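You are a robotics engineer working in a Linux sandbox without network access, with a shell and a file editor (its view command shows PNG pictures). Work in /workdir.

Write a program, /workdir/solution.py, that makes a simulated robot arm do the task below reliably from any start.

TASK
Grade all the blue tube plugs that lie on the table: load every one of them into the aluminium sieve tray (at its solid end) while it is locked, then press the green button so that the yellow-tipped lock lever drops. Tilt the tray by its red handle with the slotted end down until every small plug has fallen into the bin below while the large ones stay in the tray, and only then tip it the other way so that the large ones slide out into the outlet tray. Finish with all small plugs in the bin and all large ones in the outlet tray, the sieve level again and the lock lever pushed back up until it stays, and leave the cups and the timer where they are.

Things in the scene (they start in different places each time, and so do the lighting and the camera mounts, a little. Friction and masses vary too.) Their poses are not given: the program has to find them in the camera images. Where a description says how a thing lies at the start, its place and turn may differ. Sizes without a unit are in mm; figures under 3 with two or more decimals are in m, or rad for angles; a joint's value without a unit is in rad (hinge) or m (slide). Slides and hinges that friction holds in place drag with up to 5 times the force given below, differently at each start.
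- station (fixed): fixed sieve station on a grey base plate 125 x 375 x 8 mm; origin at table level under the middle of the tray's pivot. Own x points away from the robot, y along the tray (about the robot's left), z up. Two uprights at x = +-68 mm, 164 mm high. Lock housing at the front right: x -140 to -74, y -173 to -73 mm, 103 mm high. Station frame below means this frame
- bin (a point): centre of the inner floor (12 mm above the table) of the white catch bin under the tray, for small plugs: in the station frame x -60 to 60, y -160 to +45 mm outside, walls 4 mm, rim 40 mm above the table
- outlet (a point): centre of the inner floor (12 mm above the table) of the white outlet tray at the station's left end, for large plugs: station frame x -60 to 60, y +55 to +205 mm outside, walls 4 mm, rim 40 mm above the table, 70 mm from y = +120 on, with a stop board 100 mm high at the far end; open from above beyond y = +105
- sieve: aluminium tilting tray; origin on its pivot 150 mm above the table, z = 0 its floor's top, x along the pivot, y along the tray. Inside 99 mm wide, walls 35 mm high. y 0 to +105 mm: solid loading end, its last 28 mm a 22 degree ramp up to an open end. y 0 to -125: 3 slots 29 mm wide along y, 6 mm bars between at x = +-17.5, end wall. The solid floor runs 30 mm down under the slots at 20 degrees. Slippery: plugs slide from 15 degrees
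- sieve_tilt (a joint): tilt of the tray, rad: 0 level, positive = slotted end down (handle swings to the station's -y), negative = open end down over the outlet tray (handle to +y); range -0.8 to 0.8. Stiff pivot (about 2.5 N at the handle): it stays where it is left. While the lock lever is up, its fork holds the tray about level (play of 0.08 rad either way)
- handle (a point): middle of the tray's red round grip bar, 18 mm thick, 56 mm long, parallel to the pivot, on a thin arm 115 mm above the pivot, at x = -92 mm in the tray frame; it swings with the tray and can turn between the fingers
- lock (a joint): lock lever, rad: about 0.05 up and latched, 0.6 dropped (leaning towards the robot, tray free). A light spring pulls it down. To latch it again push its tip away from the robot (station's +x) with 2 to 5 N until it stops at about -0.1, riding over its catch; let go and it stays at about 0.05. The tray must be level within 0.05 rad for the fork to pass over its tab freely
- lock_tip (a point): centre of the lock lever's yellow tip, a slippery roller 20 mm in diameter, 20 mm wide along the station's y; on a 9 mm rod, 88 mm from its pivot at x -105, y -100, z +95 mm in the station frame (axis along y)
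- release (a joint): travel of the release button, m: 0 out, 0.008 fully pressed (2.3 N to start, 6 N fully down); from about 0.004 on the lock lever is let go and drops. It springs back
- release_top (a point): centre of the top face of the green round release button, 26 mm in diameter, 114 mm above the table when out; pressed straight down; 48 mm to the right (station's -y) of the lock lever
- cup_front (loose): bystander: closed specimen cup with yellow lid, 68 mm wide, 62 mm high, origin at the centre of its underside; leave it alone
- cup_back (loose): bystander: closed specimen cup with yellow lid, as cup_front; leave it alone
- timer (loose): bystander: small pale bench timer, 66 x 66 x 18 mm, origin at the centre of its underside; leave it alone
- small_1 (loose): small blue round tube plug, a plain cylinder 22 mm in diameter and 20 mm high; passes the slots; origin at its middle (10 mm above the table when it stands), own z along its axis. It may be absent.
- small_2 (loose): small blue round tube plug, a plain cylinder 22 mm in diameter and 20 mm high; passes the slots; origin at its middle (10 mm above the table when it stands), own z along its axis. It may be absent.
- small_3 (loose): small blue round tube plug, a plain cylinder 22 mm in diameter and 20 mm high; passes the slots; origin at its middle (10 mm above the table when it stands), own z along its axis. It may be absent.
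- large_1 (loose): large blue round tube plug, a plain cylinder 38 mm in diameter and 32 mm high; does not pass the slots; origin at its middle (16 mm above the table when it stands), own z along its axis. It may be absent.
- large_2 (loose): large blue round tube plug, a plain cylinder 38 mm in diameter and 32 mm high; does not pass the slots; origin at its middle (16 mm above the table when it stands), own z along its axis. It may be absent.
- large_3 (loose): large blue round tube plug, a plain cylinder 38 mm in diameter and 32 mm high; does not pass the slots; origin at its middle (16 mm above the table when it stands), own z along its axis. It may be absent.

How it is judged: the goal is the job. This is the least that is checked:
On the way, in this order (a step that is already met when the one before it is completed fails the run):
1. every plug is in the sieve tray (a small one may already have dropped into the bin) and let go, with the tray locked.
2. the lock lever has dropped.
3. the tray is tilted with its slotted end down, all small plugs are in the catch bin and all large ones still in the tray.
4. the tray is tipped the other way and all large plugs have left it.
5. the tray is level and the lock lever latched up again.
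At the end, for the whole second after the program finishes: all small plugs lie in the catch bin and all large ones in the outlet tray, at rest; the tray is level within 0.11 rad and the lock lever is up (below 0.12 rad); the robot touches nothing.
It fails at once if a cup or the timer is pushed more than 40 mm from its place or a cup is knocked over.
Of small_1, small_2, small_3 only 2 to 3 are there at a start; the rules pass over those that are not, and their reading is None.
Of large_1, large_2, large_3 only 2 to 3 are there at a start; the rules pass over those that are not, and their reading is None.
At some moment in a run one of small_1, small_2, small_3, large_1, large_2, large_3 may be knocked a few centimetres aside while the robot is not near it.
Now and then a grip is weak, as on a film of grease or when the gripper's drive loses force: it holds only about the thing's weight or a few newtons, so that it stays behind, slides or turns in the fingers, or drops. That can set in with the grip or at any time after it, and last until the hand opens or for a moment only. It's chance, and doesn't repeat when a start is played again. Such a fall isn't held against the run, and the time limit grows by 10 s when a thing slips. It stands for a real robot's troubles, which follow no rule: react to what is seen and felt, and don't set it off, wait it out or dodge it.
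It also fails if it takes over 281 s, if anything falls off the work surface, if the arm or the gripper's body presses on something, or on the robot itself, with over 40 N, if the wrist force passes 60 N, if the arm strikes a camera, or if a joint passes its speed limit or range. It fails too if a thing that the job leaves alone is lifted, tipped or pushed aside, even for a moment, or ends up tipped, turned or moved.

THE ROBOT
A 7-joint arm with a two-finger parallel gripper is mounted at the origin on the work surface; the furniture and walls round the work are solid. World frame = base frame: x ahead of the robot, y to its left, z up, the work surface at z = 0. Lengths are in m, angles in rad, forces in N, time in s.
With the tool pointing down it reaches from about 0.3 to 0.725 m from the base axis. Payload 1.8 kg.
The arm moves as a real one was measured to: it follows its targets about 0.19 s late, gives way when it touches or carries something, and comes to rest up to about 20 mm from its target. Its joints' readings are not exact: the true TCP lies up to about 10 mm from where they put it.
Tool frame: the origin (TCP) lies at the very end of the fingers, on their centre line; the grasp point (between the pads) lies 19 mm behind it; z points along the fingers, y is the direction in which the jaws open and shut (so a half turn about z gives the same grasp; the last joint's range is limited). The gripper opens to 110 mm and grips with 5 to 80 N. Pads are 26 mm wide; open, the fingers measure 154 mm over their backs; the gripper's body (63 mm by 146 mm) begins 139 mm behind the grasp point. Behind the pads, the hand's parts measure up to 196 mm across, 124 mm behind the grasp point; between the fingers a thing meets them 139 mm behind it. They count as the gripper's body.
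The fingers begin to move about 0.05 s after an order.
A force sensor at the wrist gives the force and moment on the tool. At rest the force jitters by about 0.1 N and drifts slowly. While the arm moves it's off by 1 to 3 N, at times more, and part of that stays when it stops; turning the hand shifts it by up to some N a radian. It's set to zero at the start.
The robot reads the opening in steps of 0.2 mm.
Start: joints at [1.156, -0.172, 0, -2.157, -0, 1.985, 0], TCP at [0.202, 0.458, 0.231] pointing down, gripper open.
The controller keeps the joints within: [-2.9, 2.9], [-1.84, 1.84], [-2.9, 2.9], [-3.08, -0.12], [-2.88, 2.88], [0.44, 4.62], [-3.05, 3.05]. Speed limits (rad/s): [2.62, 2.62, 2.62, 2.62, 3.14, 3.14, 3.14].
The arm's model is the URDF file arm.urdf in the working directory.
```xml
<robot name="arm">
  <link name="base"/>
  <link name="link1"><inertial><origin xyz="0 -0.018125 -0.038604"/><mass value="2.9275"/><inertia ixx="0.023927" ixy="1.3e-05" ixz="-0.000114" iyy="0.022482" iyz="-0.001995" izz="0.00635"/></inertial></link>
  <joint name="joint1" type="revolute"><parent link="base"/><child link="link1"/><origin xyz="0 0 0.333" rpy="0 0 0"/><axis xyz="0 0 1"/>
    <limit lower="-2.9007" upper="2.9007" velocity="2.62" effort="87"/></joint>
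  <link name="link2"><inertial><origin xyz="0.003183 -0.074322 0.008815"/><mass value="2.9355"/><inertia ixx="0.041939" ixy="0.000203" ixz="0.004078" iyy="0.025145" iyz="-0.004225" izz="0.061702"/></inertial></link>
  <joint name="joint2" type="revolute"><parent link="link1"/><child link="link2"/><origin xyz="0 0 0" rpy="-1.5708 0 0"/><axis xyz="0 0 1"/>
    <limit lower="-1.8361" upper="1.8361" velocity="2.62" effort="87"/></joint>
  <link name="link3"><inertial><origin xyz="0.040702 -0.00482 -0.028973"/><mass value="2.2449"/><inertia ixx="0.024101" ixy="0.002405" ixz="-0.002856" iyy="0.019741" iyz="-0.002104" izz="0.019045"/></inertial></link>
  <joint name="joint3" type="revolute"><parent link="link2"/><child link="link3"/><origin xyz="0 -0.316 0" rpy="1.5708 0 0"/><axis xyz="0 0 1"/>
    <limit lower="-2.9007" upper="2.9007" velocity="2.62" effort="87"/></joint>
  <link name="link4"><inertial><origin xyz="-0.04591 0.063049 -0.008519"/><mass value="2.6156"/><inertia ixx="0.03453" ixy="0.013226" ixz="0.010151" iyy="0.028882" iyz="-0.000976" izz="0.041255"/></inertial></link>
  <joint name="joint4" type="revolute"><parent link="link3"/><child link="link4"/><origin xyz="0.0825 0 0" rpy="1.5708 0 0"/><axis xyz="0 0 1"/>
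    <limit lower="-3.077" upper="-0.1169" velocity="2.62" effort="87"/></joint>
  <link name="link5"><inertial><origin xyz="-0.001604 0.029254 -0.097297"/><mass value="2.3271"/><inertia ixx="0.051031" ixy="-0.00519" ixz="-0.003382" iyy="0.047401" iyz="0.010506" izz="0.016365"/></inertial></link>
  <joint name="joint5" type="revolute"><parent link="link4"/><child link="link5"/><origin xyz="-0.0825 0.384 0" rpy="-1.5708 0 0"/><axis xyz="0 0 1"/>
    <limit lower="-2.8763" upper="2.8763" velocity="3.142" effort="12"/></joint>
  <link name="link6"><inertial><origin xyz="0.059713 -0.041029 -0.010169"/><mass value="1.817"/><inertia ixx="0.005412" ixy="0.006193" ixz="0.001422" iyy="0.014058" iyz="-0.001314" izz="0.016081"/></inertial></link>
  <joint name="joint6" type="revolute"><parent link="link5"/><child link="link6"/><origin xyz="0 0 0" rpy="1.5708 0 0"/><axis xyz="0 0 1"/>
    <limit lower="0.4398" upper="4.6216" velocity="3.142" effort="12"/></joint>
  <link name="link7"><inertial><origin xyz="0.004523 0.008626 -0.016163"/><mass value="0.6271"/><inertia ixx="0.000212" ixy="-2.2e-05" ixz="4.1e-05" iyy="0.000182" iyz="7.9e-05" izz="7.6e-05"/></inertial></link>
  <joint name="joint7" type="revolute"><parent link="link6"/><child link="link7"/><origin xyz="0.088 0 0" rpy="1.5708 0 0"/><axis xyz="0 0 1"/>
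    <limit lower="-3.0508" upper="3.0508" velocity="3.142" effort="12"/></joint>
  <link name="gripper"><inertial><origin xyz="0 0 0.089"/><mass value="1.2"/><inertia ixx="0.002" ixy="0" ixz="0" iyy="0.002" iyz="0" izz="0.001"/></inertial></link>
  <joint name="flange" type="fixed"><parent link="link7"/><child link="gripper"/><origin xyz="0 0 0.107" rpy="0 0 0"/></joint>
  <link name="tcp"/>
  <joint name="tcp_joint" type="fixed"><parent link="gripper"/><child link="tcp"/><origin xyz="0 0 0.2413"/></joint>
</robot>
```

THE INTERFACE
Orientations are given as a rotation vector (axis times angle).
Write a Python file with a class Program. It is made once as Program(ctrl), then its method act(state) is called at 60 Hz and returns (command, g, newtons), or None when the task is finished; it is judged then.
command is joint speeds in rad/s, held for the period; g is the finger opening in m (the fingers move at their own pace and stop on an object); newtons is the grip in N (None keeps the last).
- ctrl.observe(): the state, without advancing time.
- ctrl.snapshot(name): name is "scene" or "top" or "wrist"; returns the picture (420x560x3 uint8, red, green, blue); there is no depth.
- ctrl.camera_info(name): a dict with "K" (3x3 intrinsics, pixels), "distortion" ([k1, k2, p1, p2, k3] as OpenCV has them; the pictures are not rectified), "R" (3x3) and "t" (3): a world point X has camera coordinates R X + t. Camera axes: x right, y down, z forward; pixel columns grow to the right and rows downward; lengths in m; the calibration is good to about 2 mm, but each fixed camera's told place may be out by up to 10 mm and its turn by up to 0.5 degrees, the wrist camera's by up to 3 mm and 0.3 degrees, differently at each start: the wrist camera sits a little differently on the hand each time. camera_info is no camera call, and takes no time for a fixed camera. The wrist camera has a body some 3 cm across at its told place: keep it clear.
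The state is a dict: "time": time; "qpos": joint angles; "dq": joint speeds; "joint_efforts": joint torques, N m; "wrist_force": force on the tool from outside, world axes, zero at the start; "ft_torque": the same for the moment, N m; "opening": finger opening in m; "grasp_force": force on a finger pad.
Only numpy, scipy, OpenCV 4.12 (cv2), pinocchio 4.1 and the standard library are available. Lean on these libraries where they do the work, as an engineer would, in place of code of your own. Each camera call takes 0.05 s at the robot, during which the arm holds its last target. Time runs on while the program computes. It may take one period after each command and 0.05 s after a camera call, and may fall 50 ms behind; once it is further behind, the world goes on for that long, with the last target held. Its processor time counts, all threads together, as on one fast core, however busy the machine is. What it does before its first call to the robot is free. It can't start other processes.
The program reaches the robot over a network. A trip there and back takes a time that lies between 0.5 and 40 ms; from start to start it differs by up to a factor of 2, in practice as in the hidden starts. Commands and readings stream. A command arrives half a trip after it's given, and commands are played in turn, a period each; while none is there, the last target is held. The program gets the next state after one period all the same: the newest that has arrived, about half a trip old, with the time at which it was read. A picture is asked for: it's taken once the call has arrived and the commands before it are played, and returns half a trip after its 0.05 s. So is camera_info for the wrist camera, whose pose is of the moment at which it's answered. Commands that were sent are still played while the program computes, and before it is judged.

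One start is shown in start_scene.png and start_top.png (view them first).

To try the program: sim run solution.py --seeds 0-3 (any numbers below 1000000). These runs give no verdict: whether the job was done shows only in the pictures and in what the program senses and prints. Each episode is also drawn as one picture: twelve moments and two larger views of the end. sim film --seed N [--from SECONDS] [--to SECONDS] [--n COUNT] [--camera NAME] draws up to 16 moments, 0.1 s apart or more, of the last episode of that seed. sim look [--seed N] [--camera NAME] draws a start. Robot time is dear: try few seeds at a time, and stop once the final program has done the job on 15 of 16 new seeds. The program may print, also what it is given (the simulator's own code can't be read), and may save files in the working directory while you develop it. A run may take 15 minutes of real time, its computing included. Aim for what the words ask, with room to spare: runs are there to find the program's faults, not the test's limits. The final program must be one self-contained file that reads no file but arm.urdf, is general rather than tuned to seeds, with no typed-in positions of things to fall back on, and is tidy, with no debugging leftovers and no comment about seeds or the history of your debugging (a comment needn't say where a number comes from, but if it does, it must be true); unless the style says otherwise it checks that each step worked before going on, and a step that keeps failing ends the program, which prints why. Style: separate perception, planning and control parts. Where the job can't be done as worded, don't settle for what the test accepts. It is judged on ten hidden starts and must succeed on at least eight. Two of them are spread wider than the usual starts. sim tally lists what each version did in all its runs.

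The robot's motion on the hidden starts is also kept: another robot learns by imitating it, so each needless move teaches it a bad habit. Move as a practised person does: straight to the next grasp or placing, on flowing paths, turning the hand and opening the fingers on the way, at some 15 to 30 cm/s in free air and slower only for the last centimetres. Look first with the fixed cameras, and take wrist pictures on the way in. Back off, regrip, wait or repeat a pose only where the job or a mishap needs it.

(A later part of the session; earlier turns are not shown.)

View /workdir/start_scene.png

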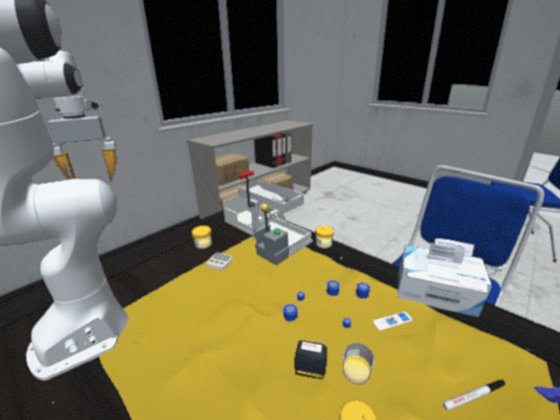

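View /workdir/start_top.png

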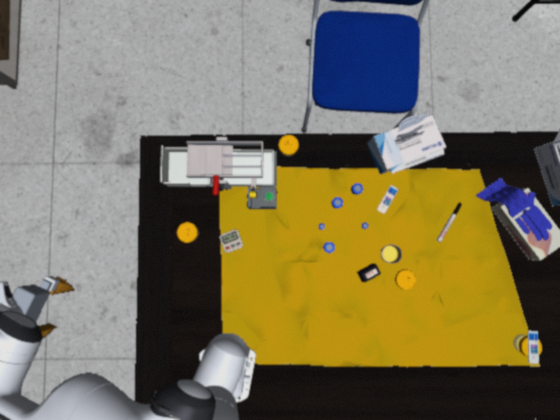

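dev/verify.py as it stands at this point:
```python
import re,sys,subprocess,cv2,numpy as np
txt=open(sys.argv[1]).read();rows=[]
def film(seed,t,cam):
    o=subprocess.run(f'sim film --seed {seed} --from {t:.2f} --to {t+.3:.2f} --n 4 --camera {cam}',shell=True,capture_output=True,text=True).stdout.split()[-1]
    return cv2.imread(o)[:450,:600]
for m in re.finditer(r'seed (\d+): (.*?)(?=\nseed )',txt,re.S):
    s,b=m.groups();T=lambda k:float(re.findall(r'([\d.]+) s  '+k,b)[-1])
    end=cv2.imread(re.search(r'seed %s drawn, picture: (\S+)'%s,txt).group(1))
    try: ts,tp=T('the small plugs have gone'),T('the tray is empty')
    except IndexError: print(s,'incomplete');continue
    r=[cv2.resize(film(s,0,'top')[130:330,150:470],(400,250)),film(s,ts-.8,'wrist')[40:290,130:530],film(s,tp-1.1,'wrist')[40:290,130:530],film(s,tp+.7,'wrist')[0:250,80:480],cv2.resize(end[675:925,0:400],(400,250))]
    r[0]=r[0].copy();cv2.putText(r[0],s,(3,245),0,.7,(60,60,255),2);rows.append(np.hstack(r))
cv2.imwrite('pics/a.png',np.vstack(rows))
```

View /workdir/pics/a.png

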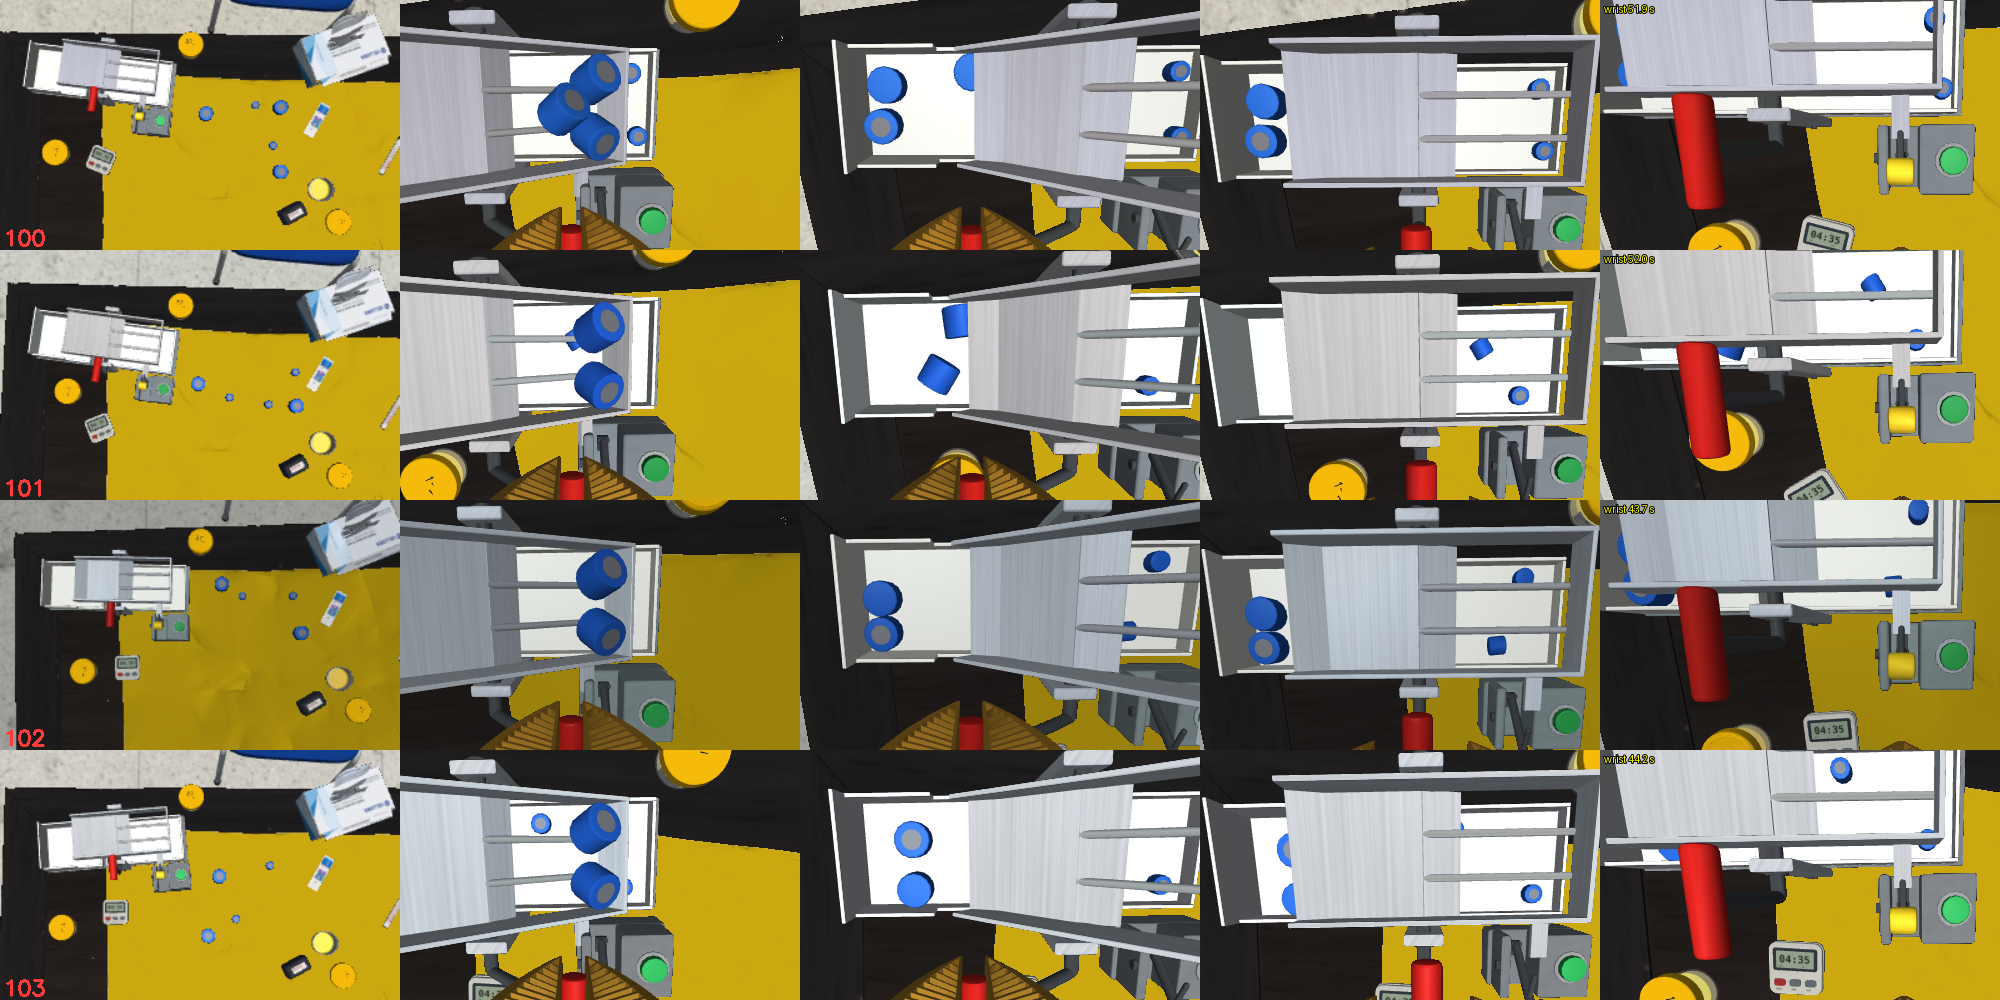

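```bash
cd /workdir && sim film --seed 101 --from 42.4 --to 43.5 --n 12 --camera wrist; sim film --seed 101 --from 44.5 --to 50.5 --n 4 --camera top; sim run solution.py --seeds 104-107 | tee /tmp/v2.txt
```

```text
picture: /workdir/pics/part_59_101.png
picture: /workdir/pics/part_60_101.png
seed 104: ran (51.12 s)
  peaks (forces smoothed over 0.04 s; joint_speed as a share of its limit): {'wrist_N': 17.97, 'joint_speed': 0.31}
  printed:
       0.1 s  found 3 small and 2 large plugs
       8.4 s  loaded a small plug
      14.9 s  loaded a small plug
      22.0 s  loaded a small plug
      28.7 s  loaded a large plug
      36.1 s  loaded a large plug
      39.1 s  the lock lever has dropped
      43.2 s  the small plugs have gone through
      45.8 s  the tray is empty; 2 plugs are in view in the outlet tray
      49.8 s  the sieve is locked, 0.003 rad off level
      49.8 s  done
seed 105: ran (61.23 s)
  peaks (forces smoothed over 0.04 s; joint_speed as a share of its limit): {'wrist_N': 15.2, 'joint_speed': 0.29}
  printed:
       0.1 s  found 3 small and 3 large plugs
       8.4 s  loaded a small plug
      15.3 s  loaded a small plug
      22.5 s  loaded a small plug
      29.3 s  loaded a large plug
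      36.1 s  loaded a large plug
      40.3 s  the large plug slipped out of the fingers
      46.2 s  loaded a large plug
      49.2 s  the lock lever has dropped
      53.3 s  the small plugs have gone through
      55.9 s  the tray is empty; 3 plugs are in view in the outlet tray
      59.9 s  the sieve is locked, 0.005 rad off level
      59.9 s  done
seed 106: ran (43.83 s)
  peaks (forces smoothed over 0.04 s; joint_speed as a share of its limit): {'wrist_N': 18.43, 'joint_speed': 0.38}
  printed:
       0.1 s  found 2 small and 2 large plugs
       8.5 s  loaded a small plug
      15.3 s  loaded a small plug
      21.7 s  loaded a large plug
      28.9 s  loaded a large plug
      31.9 s  the lock lever has dropped
      36.0 s  the small plugs have gone through
      38.5 s  the tray is empty; 2 plugs are in view in the outlet tray
      42.5 s  the sieve is locked, -0.001 rad off level
      42.5 s  done
seed 107: ran (44.84 s)
  peaks (forces smoothed over 0.04 s; joint_speed as a share of its limit): {'wrist_N': 13.51, 'joint_speed': 0.33}
  printed:
       0.1 s  found 2 small and 2 large plugs
       8.5 s  loaded a small plug
      16.0 s  loaded a small plug
      22.8 s  loaded a large plug
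      29.9 s  loaded a large plug
      32.9 s  the lock lever has dropped
      36.9 s  the small plugs have gone through
      39.5 s  the tray is empty; 2 plugs are in view in the outlet tray
      43.5 s  the sieve is locked, -0.000 rad off level
      43.5 s  done
seed 104 drawn, picture: /workdir/pics/film_66_104.png
seed 105 drawn, picture: /workdir/pics/film_66_105.png
seed 106 drawn, picture: /workdir/pics/film_66_106.png
seed 107 drawn, picture: /workdir/pics/film_66_107.png
4 run
```

View /workdir/pics/part_59_101.png

View /workdir/pics/part_60_101.png

```bash
cd /workdir && python3 dev/verify.py /tmp/v2.txt
```

View /workdir/pics/a.png

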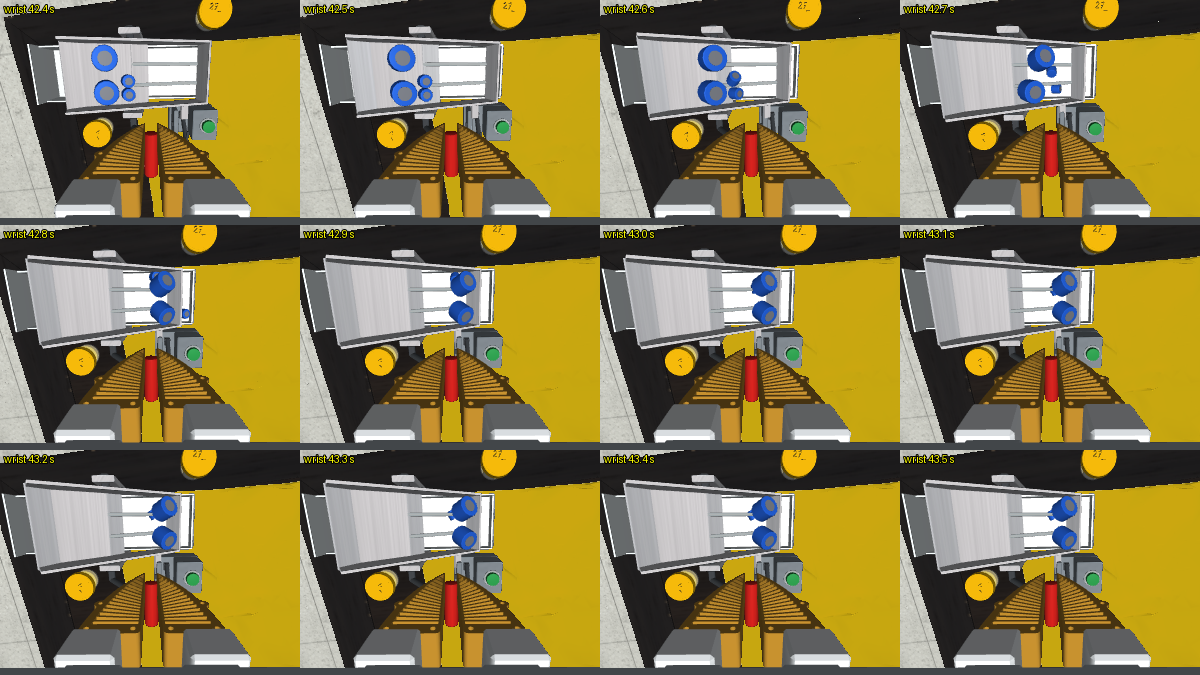

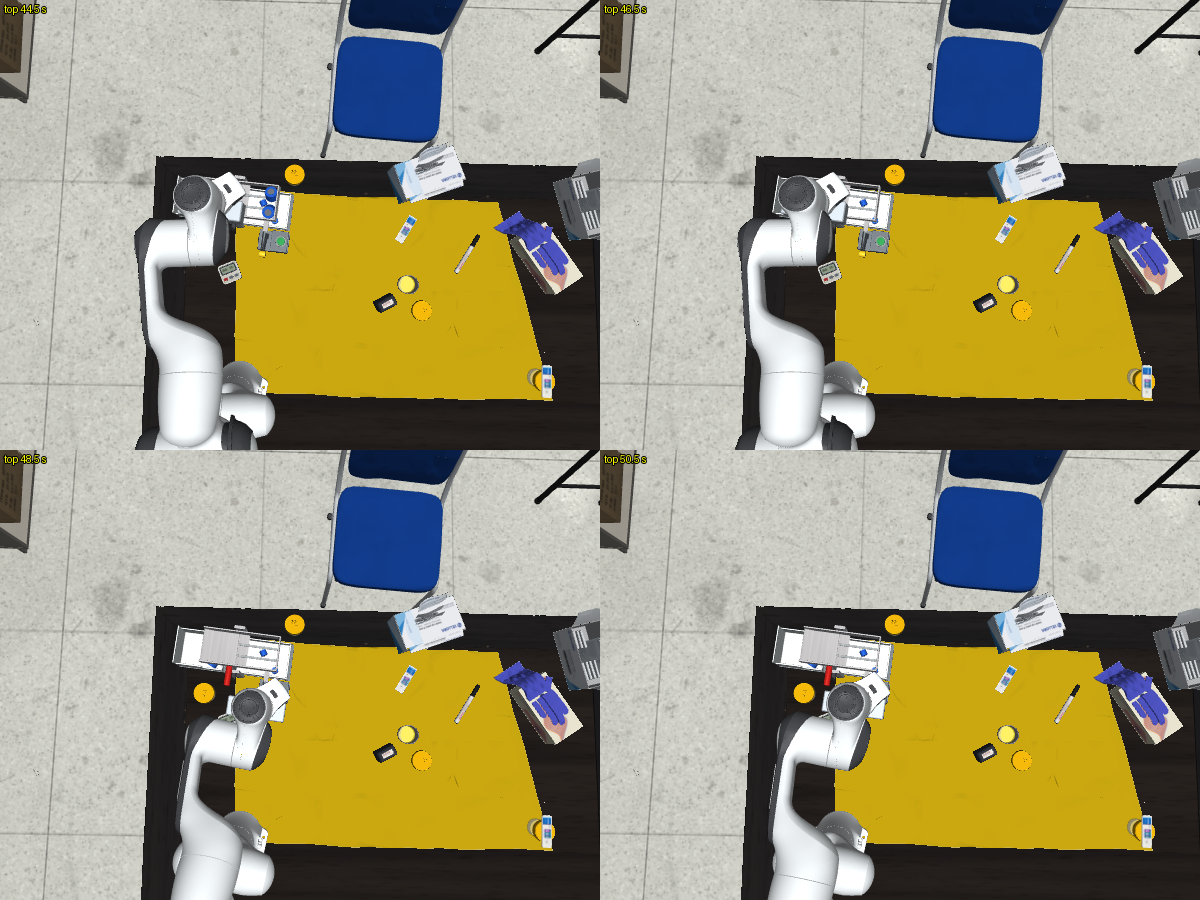

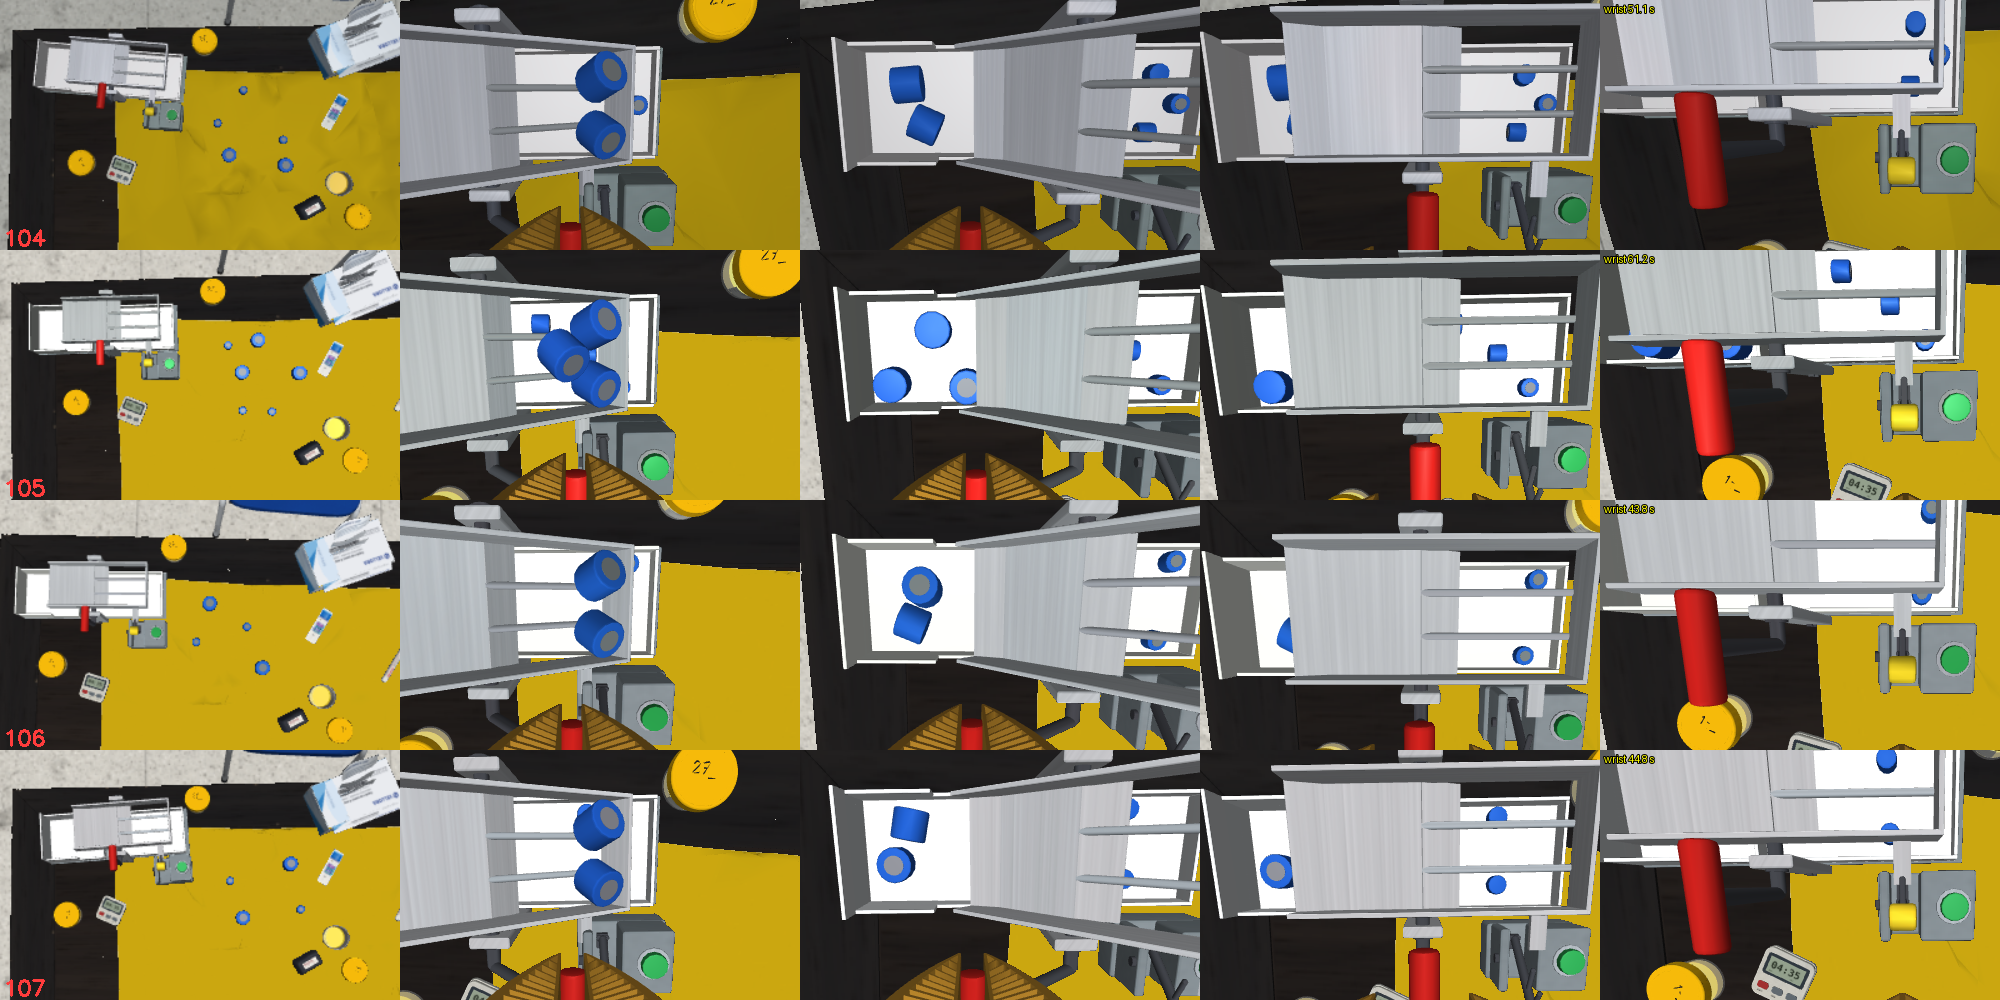

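```bash
cd /workdir && python3 - <<'EOF'
import subprocess,cv2,numpy as np
def film(seed,t0,t1,cam):
    o=subprocess.run(f'sim film --seed {seed} --from {t0:.2f} --to {t1:.2f} --n 4 --camera {cam}',shell=True,capture_output=True,text=True).stdout.split()[-1]
    im=cv2.imread(o);return [im[r:r+450,c:c+600] for r in(0,450) for c in(0,600)]
rows=[np.hstack([f[:330,50:550] for f in film(101,a,b,'wrist')]) for a,b in((7.8,8.7),(8.9,9.8),(14.5,15.7),(21.9,23.1),(23.4,24.0),(28.7,30.5))]
cv2.imwrite('pics/a.png',np.vstack(rows))
EOF
```

View /workdir/pics/a.png

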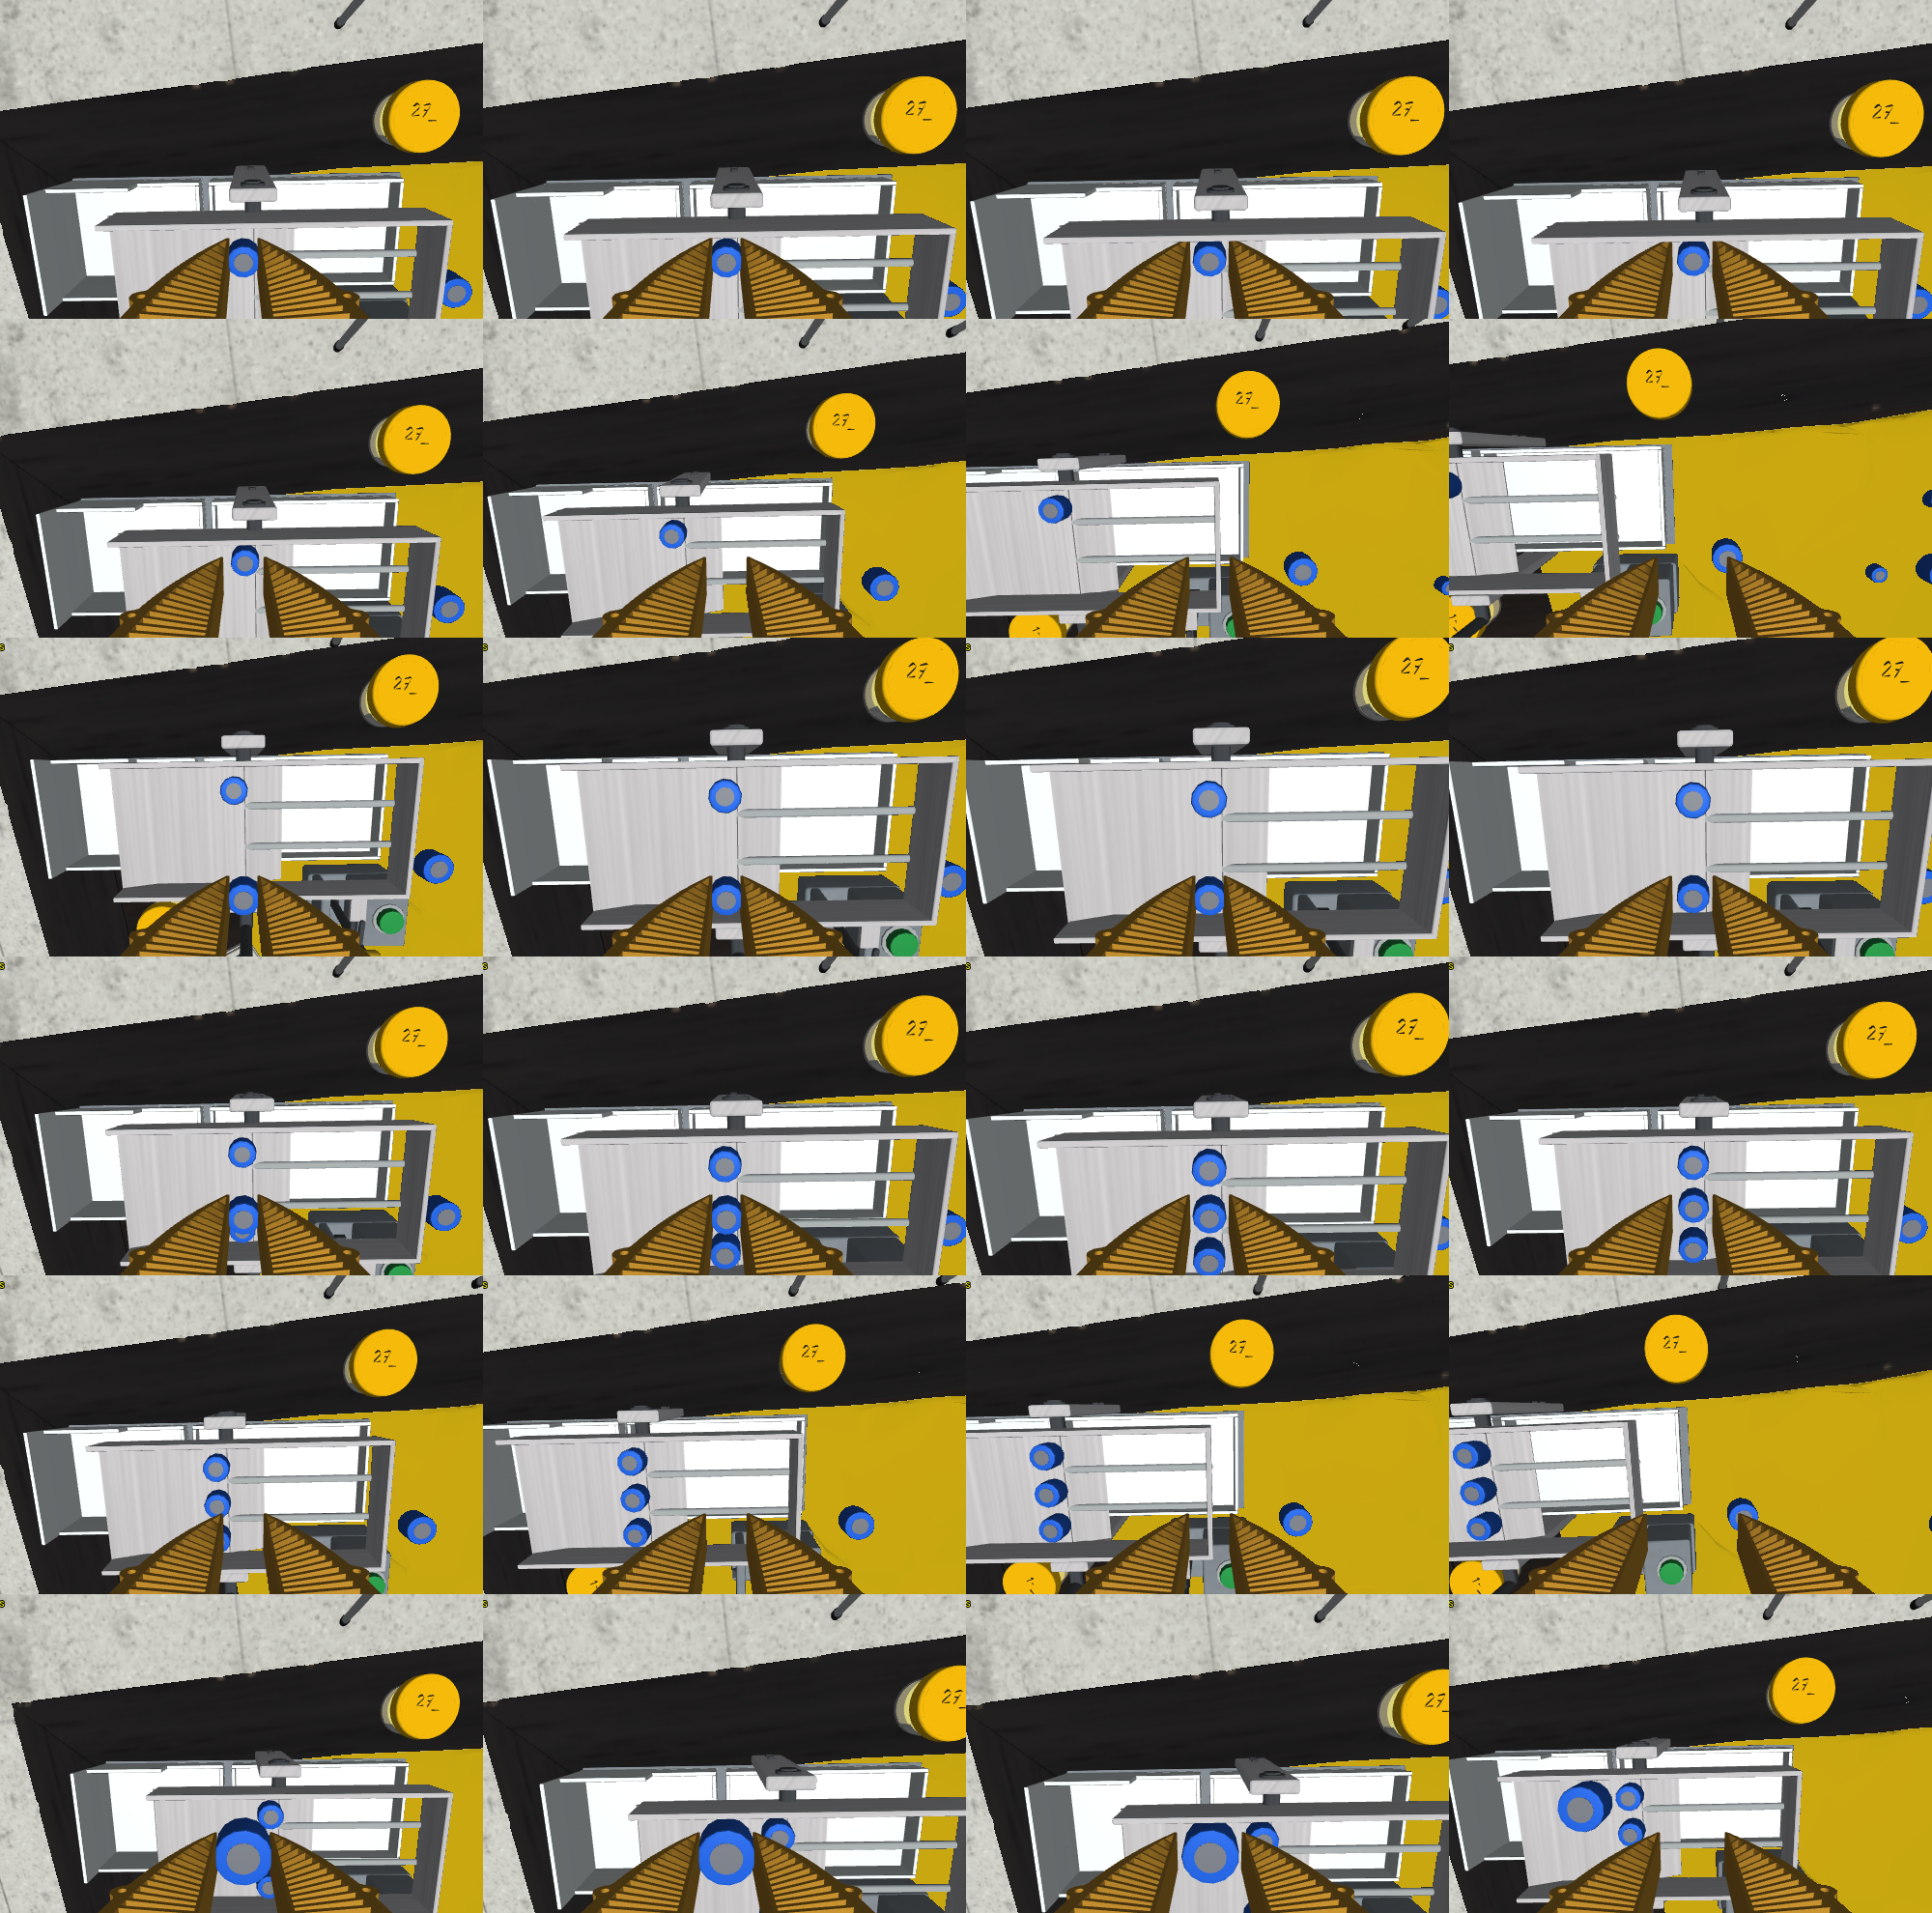

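```bash
cd /workdir && cat > dev/strip.py <<'EOF'
import subprocess,cv2,numpy as np,sys
def film(seed,t0,t1,cam):
    o=subprocess.run(f'sim film --seed {seed} --from {t0:.2f} --to {t1:.2f} --n 4 --camera {cam}',shell=True,capture_output=True,text=True).stdout.split()[-1]
    im=cv2.imread(o);return [im[r:r+450,c:c+600] for r in(0,450) for c in(0,600)]
rows=[np.hstack([f[:380,:500] for f in film(sys.argv[1],*map(float,a.split(':')),sys.argv[2])]) for a in sys.argv[3:]]
cv2.imwrite('pics/a.png',np.vstack(rows))
EOF
python3 dev/strip.py 101 wrist 35.8:36.7 36.85:37.3 37.5:38.4 40.6:42.1
```

View /workdir/pics/a.png

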